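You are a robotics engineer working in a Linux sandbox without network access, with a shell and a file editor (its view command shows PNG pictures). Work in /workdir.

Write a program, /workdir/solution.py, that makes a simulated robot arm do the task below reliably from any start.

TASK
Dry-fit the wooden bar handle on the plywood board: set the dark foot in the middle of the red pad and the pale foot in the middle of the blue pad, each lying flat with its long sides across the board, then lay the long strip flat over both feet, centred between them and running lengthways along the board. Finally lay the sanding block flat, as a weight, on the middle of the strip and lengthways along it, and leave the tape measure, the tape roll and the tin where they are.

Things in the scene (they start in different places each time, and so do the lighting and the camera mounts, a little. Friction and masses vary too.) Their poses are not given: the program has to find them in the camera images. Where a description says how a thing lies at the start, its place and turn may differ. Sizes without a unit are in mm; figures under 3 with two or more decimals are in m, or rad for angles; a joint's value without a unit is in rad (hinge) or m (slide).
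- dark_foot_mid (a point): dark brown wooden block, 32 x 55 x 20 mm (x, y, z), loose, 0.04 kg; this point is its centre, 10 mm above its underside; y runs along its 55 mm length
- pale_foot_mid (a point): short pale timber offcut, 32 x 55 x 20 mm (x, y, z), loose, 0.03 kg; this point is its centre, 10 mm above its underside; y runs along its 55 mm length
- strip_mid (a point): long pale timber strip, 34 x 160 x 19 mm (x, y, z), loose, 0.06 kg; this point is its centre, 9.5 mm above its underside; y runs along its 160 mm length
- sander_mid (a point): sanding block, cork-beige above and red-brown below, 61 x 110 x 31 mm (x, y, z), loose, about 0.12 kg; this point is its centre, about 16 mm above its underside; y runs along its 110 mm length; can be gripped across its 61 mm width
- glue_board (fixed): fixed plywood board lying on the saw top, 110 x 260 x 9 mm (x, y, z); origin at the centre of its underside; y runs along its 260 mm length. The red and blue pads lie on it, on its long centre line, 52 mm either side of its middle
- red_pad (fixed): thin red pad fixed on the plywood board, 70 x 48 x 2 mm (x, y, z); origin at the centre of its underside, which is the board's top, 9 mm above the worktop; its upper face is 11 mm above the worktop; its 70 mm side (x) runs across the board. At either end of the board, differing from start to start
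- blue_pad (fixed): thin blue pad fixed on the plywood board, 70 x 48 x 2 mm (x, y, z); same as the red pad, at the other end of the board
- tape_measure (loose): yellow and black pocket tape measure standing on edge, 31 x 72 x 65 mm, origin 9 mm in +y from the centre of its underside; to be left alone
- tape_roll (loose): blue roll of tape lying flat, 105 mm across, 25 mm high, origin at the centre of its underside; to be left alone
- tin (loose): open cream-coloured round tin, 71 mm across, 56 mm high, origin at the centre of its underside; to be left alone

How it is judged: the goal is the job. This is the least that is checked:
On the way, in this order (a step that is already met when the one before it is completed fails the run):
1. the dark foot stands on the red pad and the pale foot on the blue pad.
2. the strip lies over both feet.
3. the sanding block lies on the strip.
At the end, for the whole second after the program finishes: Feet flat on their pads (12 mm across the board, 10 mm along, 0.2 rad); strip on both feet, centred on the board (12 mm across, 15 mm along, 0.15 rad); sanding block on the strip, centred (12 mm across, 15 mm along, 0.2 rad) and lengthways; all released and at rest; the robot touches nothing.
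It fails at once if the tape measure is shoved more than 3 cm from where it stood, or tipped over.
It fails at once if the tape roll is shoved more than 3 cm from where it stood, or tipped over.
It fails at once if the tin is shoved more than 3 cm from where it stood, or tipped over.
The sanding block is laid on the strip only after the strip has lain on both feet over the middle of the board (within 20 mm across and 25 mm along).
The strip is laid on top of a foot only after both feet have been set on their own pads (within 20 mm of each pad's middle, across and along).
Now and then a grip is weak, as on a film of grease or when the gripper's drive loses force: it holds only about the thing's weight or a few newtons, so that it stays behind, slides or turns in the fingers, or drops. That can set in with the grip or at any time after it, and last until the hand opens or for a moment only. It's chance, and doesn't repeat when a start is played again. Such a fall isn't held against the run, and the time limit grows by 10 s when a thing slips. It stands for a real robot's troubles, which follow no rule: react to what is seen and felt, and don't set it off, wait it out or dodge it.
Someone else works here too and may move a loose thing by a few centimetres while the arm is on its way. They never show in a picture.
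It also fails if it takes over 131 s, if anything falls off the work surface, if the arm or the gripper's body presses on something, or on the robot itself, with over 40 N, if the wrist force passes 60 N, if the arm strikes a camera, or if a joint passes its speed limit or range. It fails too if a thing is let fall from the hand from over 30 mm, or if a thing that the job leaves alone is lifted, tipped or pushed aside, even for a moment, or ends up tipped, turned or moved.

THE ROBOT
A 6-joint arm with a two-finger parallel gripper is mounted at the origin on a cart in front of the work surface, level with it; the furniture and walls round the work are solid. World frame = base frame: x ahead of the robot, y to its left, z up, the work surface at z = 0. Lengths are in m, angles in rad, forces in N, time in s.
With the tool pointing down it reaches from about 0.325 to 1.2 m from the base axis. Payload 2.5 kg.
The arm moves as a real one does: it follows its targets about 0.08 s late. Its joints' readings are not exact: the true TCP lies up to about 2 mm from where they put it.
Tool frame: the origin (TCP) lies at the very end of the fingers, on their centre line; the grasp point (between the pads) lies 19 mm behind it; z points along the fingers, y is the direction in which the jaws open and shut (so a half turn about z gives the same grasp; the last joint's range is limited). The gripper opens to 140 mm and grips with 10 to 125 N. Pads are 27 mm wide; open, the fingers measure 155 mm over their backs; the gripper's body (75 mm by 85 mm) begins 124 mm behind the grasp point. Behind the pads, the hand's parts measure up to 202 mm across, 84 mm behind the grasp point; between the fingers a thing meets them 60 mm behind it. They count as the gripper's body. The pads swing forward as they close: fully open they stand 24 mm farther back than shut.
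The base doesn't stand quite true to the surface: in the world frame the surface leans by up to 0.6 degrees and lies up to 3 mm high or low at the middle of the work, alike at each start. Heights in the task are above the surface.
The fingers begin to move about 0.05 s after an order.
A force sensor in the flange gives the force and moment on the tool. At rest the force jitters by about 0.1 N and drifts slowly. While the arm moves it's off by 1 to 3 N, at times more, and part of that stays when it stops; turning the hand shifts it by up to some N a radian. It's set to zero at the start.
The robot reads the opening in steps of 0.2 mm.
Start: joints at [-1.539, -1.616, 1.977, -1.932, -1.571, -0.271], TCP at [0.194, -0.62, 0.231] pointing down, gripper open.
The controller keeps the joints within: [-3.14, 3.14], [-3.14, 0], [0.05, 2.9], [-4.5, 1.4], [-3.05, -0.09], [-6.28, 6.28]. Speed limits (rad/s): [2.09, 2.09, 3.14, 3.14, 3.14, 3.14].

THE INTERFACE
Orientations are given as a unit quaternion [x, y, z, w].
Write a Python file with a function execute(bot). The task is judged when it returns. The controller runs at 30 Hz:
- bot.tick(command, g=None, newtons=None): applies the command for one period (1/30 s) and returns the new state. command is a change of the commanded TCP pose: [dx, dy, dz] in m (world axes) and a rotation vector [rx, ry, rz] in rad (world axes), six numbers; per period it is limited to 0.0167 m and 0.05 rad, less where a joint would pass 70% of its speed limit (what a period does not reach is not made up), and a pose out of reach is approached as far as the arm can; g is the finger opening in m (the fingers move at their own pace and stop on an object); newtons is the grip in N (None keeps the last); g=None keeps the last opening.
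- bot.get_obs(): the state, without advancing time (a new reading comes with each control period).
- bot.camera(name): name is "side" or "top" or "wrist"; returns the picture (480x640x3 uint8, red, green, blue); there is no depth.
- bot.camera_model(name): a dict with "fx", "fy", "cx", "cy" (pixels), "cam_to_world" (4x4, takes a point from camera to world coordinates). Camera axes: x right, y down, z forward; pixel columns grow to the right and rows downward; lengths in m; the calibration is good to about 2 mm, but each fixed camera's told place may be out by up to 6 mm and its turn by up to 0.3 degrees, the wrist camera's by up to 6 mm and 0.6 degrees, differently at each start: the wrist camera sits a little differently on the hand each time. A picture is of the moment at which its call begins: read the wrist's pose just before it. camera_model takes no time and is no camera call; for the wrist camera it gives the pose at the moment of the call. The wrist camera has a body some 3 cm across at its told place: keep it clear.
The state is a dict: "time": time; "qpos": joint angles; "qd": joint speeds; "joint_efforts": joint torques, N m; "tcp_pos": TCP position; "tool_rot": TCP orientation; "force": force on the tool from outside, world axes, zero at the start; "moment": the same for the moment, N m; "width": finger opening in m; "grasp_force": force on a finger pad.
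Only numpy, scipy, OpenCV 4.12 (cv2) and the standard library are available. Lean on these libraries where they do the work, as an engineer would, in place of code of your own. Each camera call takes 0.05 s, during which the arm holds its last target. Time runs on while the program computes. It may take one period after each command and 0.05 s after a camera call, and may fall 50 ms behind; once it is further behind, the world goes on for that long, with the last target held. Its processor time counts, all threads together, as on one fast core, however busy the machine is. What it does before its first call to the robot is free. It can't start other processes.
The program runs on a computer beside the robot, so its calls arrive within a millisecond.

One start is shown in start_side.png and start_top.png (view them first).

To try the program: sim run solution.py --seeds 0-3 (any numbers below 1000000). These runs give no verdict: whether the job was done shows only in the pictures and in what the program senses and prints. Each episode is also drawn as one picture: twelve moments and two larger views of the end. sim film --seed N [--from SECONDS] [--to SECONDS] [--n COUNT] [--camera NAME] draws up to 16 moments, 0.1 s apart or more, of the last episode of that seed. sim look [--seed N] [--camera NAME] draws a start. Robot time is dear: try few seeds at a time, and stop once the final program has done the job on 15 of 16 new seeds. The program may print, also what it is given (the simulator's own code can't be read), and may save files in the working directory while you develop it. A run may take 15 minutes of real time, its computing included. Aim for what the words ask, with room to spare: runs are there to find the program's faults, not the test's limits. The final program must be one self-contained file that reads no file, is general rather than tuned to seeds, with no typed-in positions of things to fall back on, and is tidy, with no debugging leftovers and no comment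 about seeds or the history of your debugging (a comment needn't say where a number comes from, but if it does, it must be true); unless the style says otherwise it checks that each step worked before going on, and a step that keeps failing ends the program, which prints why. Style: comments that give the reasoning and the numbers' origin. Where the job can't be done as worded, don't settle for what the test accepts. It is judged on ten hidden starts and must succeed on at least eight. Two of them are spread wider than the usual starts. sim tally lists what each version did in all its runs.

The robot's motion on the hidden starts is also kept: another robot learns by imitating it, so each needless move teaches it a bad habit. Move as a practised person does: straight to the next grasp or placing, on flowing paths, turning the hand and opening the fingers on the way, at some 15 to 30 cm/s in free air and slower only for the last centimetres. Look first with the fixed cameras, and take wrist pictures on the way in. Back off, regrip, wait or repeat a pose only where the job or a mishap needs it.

```bash
cd /workdir; ls -la; sim --help; nproc; python3 -V
```

View /workdir/start_side.png

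View /workdir/start_top.png

```text
total 816
drwxr-xr-x  3 agent agent   4096 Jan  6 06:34 .
drwxr-xr-x 23 root  root    4096 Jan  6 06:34 ..
drwxr-xr-x  2 agent agent   4096 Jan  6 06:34 pics
-rw-r--r--  1 agent agent 365880 Jan  1  1970 start_side.png
-rw-r--r--  1 agent agent 454483 Jan  1  1970 start_top.png
usage: sim [-h] {run,look,film,tally} ...

positional arguments:
  {run,look,film,tally}

options:
  -h, --help            show this help message and exit
4
Python 3.13.15
```

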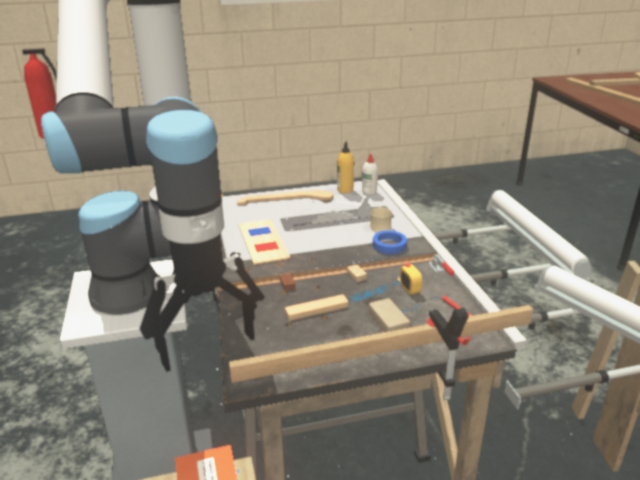

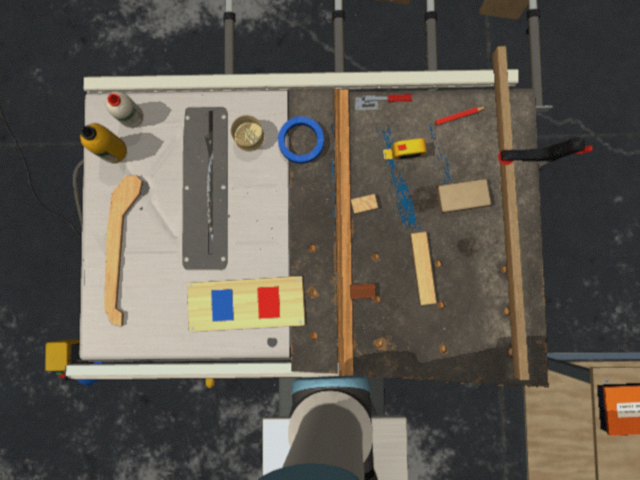

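```bash
cd /workdir; for c in run look film tally; do sim $c --help; done; ls pics; sim look --seed 1; python3 -c "import cv2,scipy,numpy;print(cv2.__version__,scipy.__version__,numpy.__version__)"
```

```text
usage: sim run [-h] [--seeds SEEDS] [--film] program

positional arguments:
  program

options:
  -h, --help     show this help message and exit
  --seeds SEEDS
  --film
usage: sim look [-h] [--seed SEED] [--camera CAMERA]

options:
  -h, --help       show this help message and exit
  --seed SEED
  --camera CAMERA
usage: sim film [-h] [--seed SEED] [--from START] [--to STOP] [--n N]
                [--camera CAMERA]

options:
  -h, --help       show this help message and exit
  --seed SEED
  --from START
  --to STOP
  --n N
  --camera CAMERA
usage: sim tally [-h] [program]

positional arguments:
  program

options:
  -h, --help  show this help message and exit
picture: /workdir/pics/look_1.png
4.12.0 1.16.1 2.3.5
```

```bash
cd /workdir; mkdir -p data; cat > cap.py <<'E'
import numpy as np, pickle, os, time
def execute(bot):
    d={'obs':bot.get_obs()}
    for n in ('top','side','wrist'):
        d[n+'_m']=bot.camera_model(n); d[n]=bot.camera(n)
    k=len([f for f in os.listdir('/workdir/data') if f.startswith('s')])
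    pickle.dump(d,open('/workdir/data/s%d.pk'%k,'wb'))
    np.set_printoptions(precision=4,suppress=True)
    if k<2:
        print(d['obs'])
        for n in ('top','side','wrist'): print(n,d[n+'_m'])
E
time sim run cap.py --seeds 0-1; ls data pics
```

View /workdir/pics/look_1.png

```text
seed 0: ran (1.45 s)
  peaks (forces smoothed over 0.04 s; joint_speed as a share of its limit): {'wrist_N': 0.02, 'joint_speed': 0.0}
  printed:
    {'time': 0.0, 'qpos': array([-1.539 , -1.6163,  1.9774, -1.9319, -1.5708, -0.2711]), 'qd': array([ 0.0005, -0.0002, -0.0015, -0.0007, -0.0006, -0.    ]), 'joint_efforts': array([  0.062 , -40.3404, -44.6204,  -4.3128,  -0.0151,   0.0194]), 'tcp_pos': array([ 0.1938, -0.6204,  0.2312]), 'tool_rot': array([ 0.8057, -0.5924, -0.    , -0.    ]), 'force': array([0., 0., 0.]), 'moment': array([-0.0001, -0.0012,  0.0007]), 'grasp_force': 0.0, 'width': 0.139965}
    top {'fx': 609.5274785448543, 'fy': 609.5274785448543, 'cx': 314.6001136501343, 'cy': 241.19629905993406, 'cam_to_world': array([[ 0.0027, -0.9948,  0.1023,  0.4257],
           [-1.    , -0.0031, -0.0041,  0.0432],
           [ 0.0044, -0.1023, -0.9947,  1.3513],
           [ 0.    ,  0.    ,  0.    ,  1.    ]])}
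    side {'fx': 588.6178876178463, 'fy': 588.6178876178463, 'cx': 322.2240327236866, 'cy': 241.11953642856386, 'cam_to_world': array([[ 0.968 , -0.1375,  0.2101,  0.187 ],
           [-0.2504, -0.4674,  0.8478, -1.416 ],
           [-0.0183, -0.8733, -0.4869,  0.8658],
           [ 0.    ,  0.    ,  0.    ,  1.    ]])}
    wrist {'fx': 370.7027174365207, 'fy': 370.7027174365207, 'cx': 318.36380966097096, 'cy': 241.5332384348313, 'cam_to_world': array([[-0.9549, -0.2887, -0.069 ,  0.2222],
           [-0.2969,  0.9288,  0.2217, -0.693 ],
           [ 0.0001,  0.2322, -0.9727,  0.456 ],
           [ 0.    ,  0.    ,  0.    ,  1.    ]])}
seed 1: ran (1.45 s)
  peaks (forces smoothed over 0.04 s; joint_speed as a share of its limit): {'wrist_N': 0.02, 'joint_speed': 0.0}
  printed:
    {'time': 0.0, 'qpos': array([-1.539 , -1.6163,  1.9774, -1.9319, -1.5708, -0.271 ]), 'qd': array([-0.0004,  0.0004, -0.0013, -0.0001,  0.0021,  0.0012]), 'joint_efforts': array([  0.0725, -40.404 , -44.5964,  -4.3056,   0.0385,   0.0451]), 'tcp_pos': array([ 0.1938, -0.6204,  0.2312]), 'tool_rot': array([ 0.8057, -0.5924,  0.    ,  0.    ]), 'force': array([0., 0., 0.]), 'moment': array([0.0137, 0.0091, 0.0052]), 'grasp_force': 0.0, 'width': 0.139965}
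    top {'fx': 609.5274785448543, 'fy': 609.5274785448543, 'cx': 314.6001136501343, 'cy': 241.19629905993406, 'cam_to_world': array([[-0.0193, -0.9968,  0.0778,  0.4254],
           [-0.9998,  0.0186, -0.0091,  0.0325],
           [ 0.0077, -0.0779, -0.9969,  1.3469],
           [ 0.    ,  0.    ,  0.    ,  1.    ]])}
    side {'fx': 588.6178876178463, 'fy': 588.6178876178463, 'cx': 322.2240327236866, 'cy': 241.11953642856386, 'cam_to_world': array([[ 0.9713, -0.1272,  0.2008,  0.2046],
           [-0.2376, -0.4941,  0.8363, -1.4109],
           [-0.0072, -0.8601, -0.5101,  0.889 ],
           [ 0.    ,  0.    ,  0.    ,  1.    ]])}
    wrist {'fx': 370.7027174365207, 'fy': 370.7027174365207, 'cx': 318.36380966097096, 'cy': 241.5332384348313, 'cam_to_world': array([[-0.9549, -0.2887, -0.069 ,  0.2222],
           [-0.2969,  0.9288,  0.2217, -0.693 ],
           [ 0.0001,  0.2322, -0.9727,  0.456 ],
           [ 0.    ,  0.    ,  0.    ,  1.    ]])}
2 run
data:
s0.pk
s1.pk

pics:
look_1.png

real	0m5.333s
user	0m0.045s
sys	0m0.005s
```

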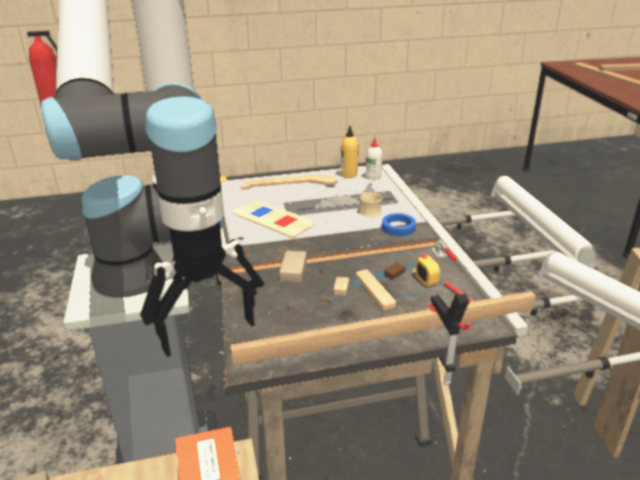

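```bash
cd /workdir; sim run cap.py --seeds 2-23 | grep -c ran; cat > mont.py <<'E'
import pickle,cv2,numpy as np
for b in range(2):
    ims=[]
    for k in range(12*b,12*b+12):
        d=pickle.load(open(f'data/s{k}.pk','rb')); im=d['top'][40:420,60:580,::-1].copy()
        cv2.putText(im,str(k),(5,20),0,.7,(0,255,0),2); ims.append(im)
    cv2.imwrite(f'm{b}.png',np.vstack([np.hstack(ims[i:i+3]) for i in range(0,12,3)]))
d=pickle.load(open('data/s0.pk','rb')); cv2.imwrite('w.png',d['wrist'][:,:,::-1])
E
python3 mont.py
```

View /workdir/m0.png

View /workdir/m1.png

View /workdir/w.png

```text
22
```

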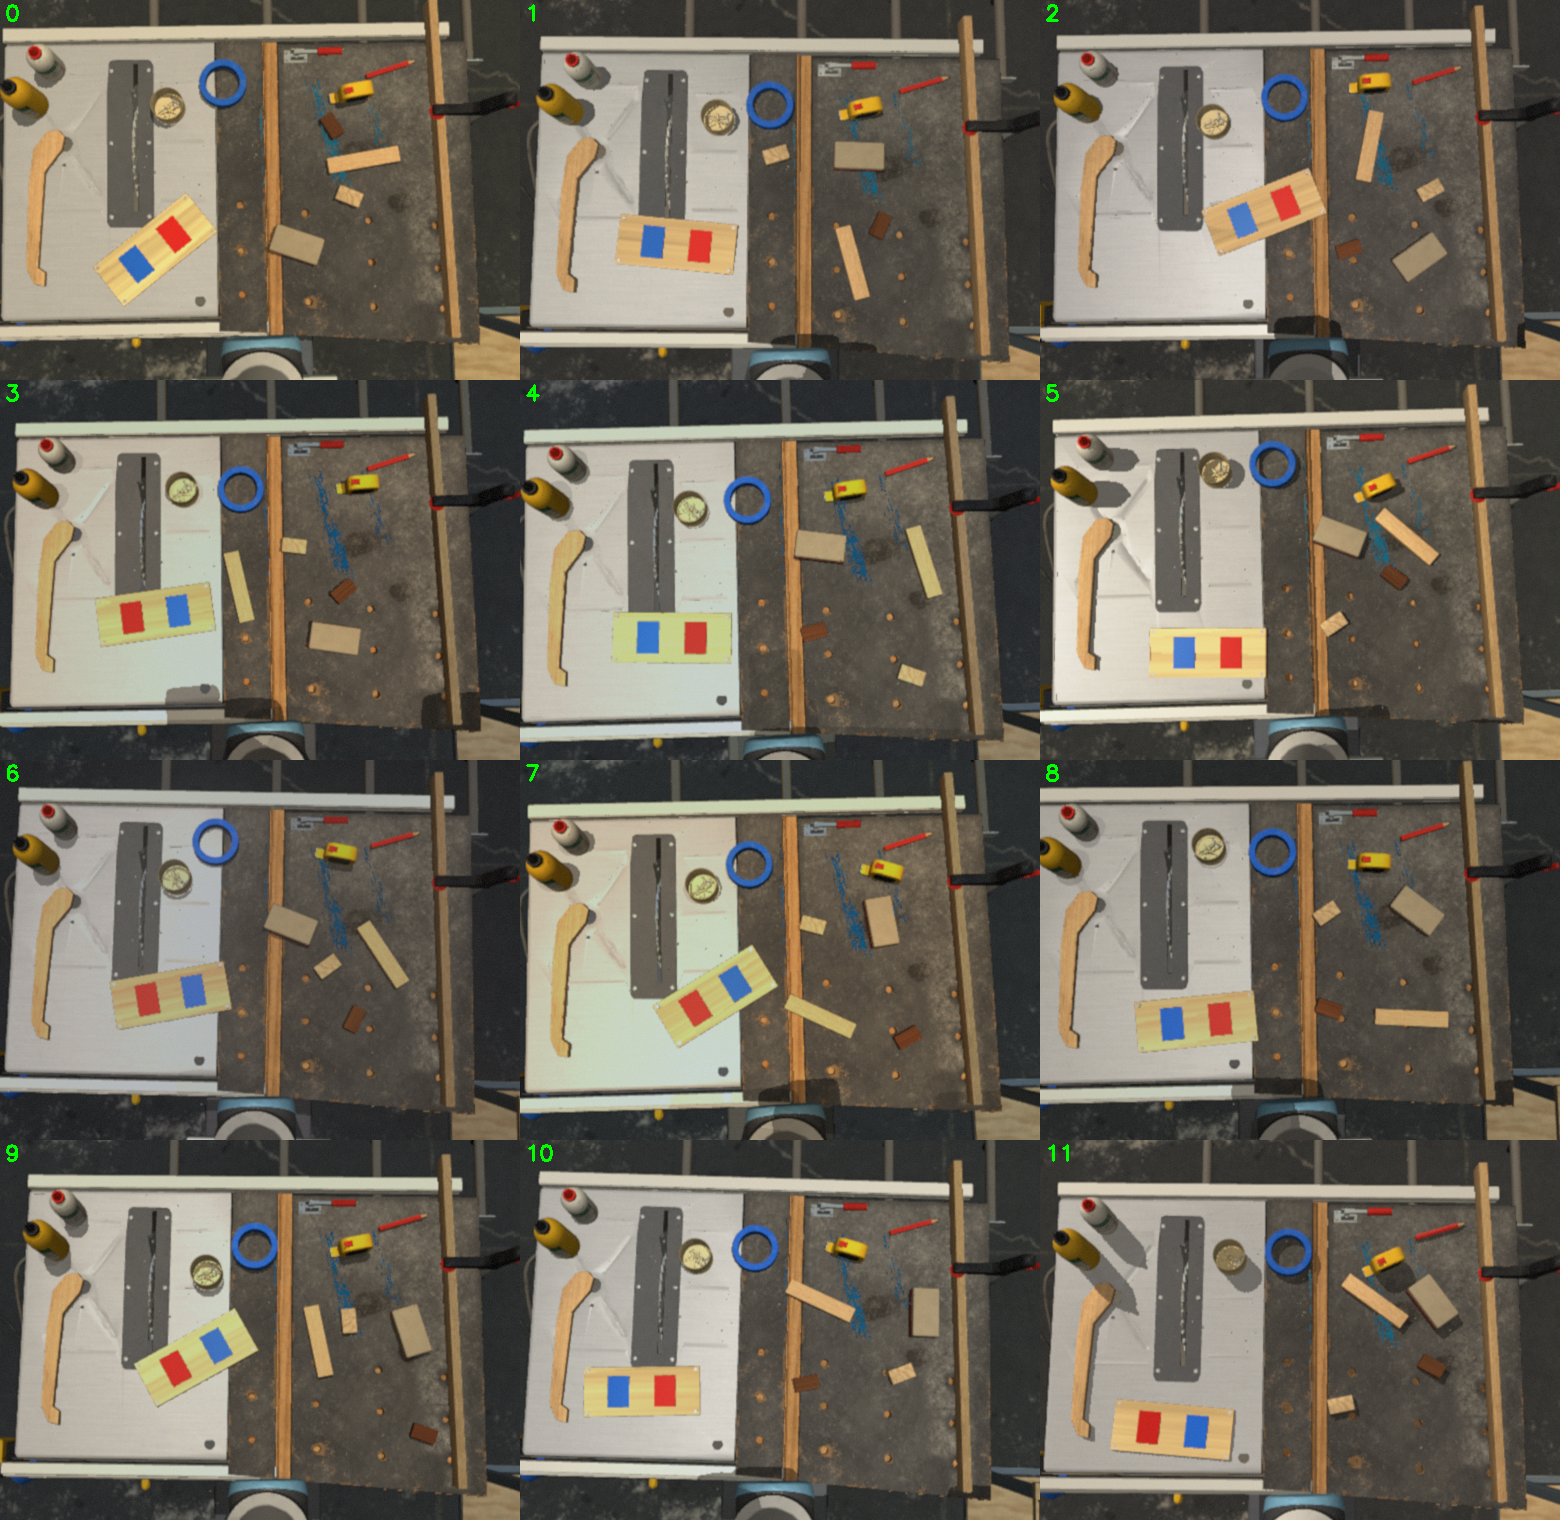

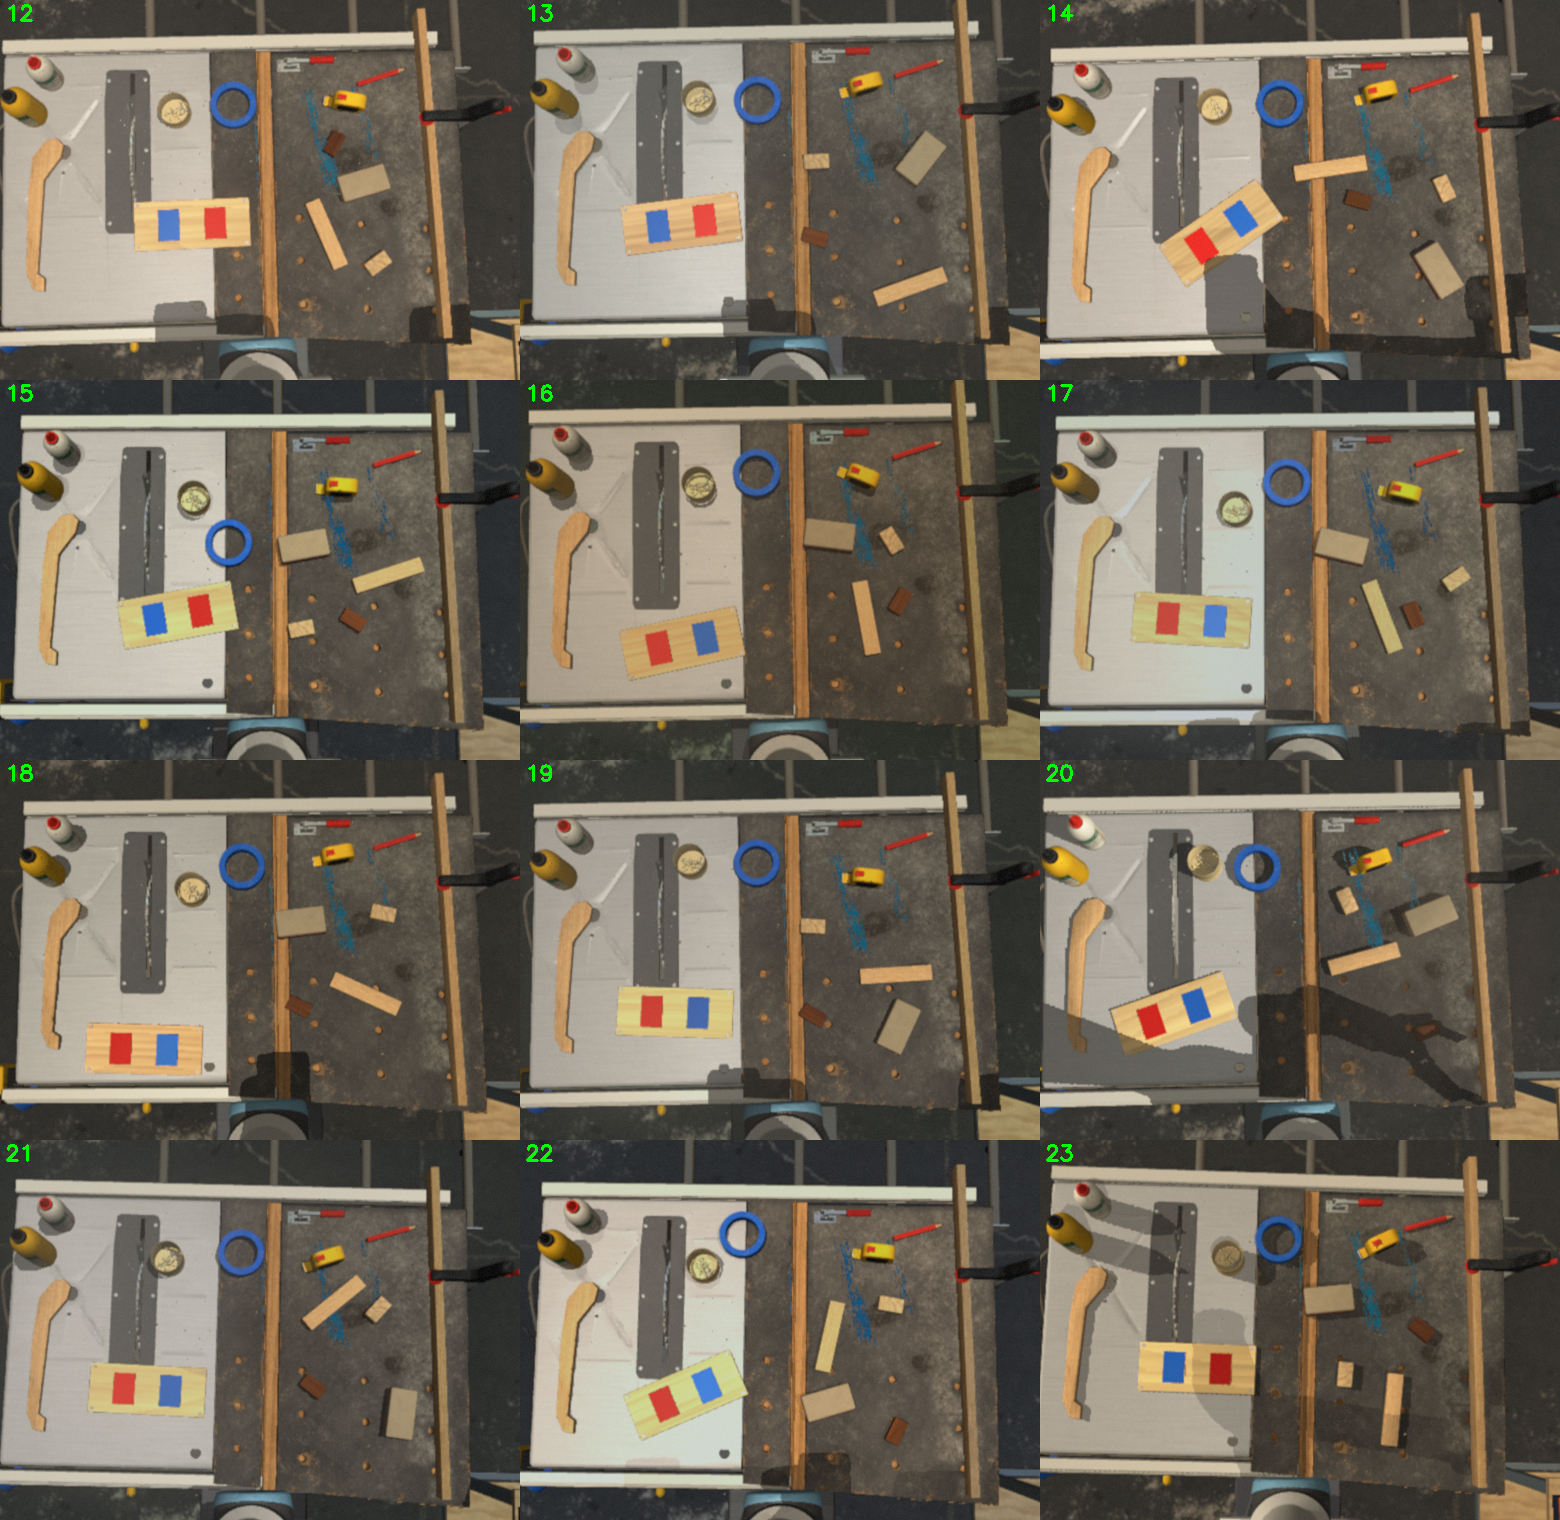

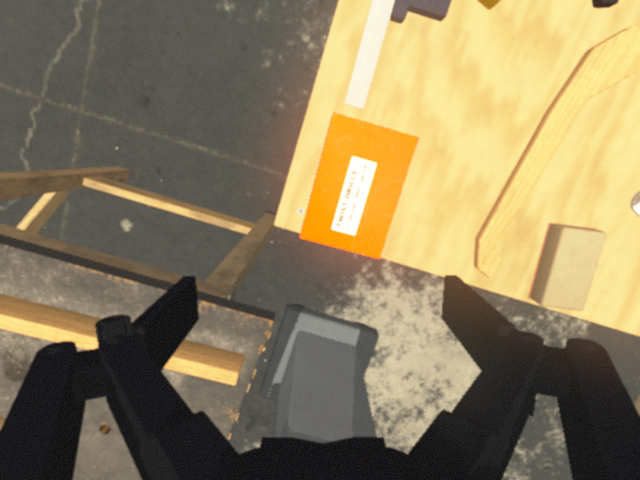

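```bash
cd /workdir; cat > geo.py <<'E'
import pickle,cv2,numpy as np
def proj(m,P):
    T=np.array(m['cam_to_world']);q=(P-T[:3,3])@T[:3,:3]
    return np.stack([m['fx']*q[...,0]/q[...,2]+m['cx'],m['fy']*q[...,1]/q[...,2]+m['cy']],-1)
xs=np.arange(1.0,0.15,-.001);ys=np.arange(.65,-.6,-.001)
P=np.stack([*np.meshgrid(xs,ys,indexing='ij'),np.zeros((len(xs),len(ys)))],-1)
R=[]
for k in range(24):
    d=pickle.load(open(f'data/s{k}.pk','rb'));uv=proj(d['top_m'],P).astype('f4')
    R.append(cv2.remap(d['top'],uv[...,0],uv[...,1],cv2.INTER_CUBIC))
im=np.median(R,0).astype('u1')[:,:,::-1].copy()
for x in np.arange(.2,1,.1): cv2.line(im,(0,int((1-x)*1000)),(1250,int((1-x)*1000)),(0,255,0),1);cv2.putText(im,'%.1f'%x,(0,int((1-x)*1000)),0,.5,(0,255,255))
for y in np.arange(-.5,.65,.1): cv2.line(im,(int((.65-y)*1000),0),(int((.65-y)*1000),850),(0,255,0),1);cv2.putText(im,'%.1f'%y,(int((.65-y)*1000),15),0,.5,(0,255,255))
cv2.imwrite('a.png',im)
W=[pickle.load(open(f'data/s{k}.pk','rb'))['wrist'][240:360,130:520,::-1] for k in range(24)]
cv2.imwrite('b.png',np.vstack([np.hstack(W[i:i+4]) for i in range(0,24,4)]))
cv2.imwrite('c.png',cv2.resize(pickle.load(open(f'data/s0.pk','rb'))['side'][130:420,200:560,::-1],None,fx=3,fy=3,interpolation=cv2.INTER_CUBIC))
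d=pickle.load(open(f'data/s0.pk','rb'))
from scipy.spatial.transform import Rotation as Ro
T=np.eye(4);T[:3,:3]=Ro.from_quat(d['obs']['tool_rot']).as_matrix();T[:3,3]=d['obs']['tcp_pos']
print(np.round(np.linalg.inv(T)@d['wrist_m']['cam_to_world'],4))
E
python3 geo.py
```

View /workdir/a.png

View /workdir/b.png

View /workdir/c.png

```text
[[-1.400e-03 -9.727e-01 -2.322e-01  7.770e-02]
 [ 1.000e+00 -1.400e-03 -3.000e-04 -5.400e-03]
 [-1.000e-04 -2.322e-01  9.727e-01 -2.248e-01]
 [ 0.000e+00  0.000e+00  0.000e+00  1.000e+00]]
```

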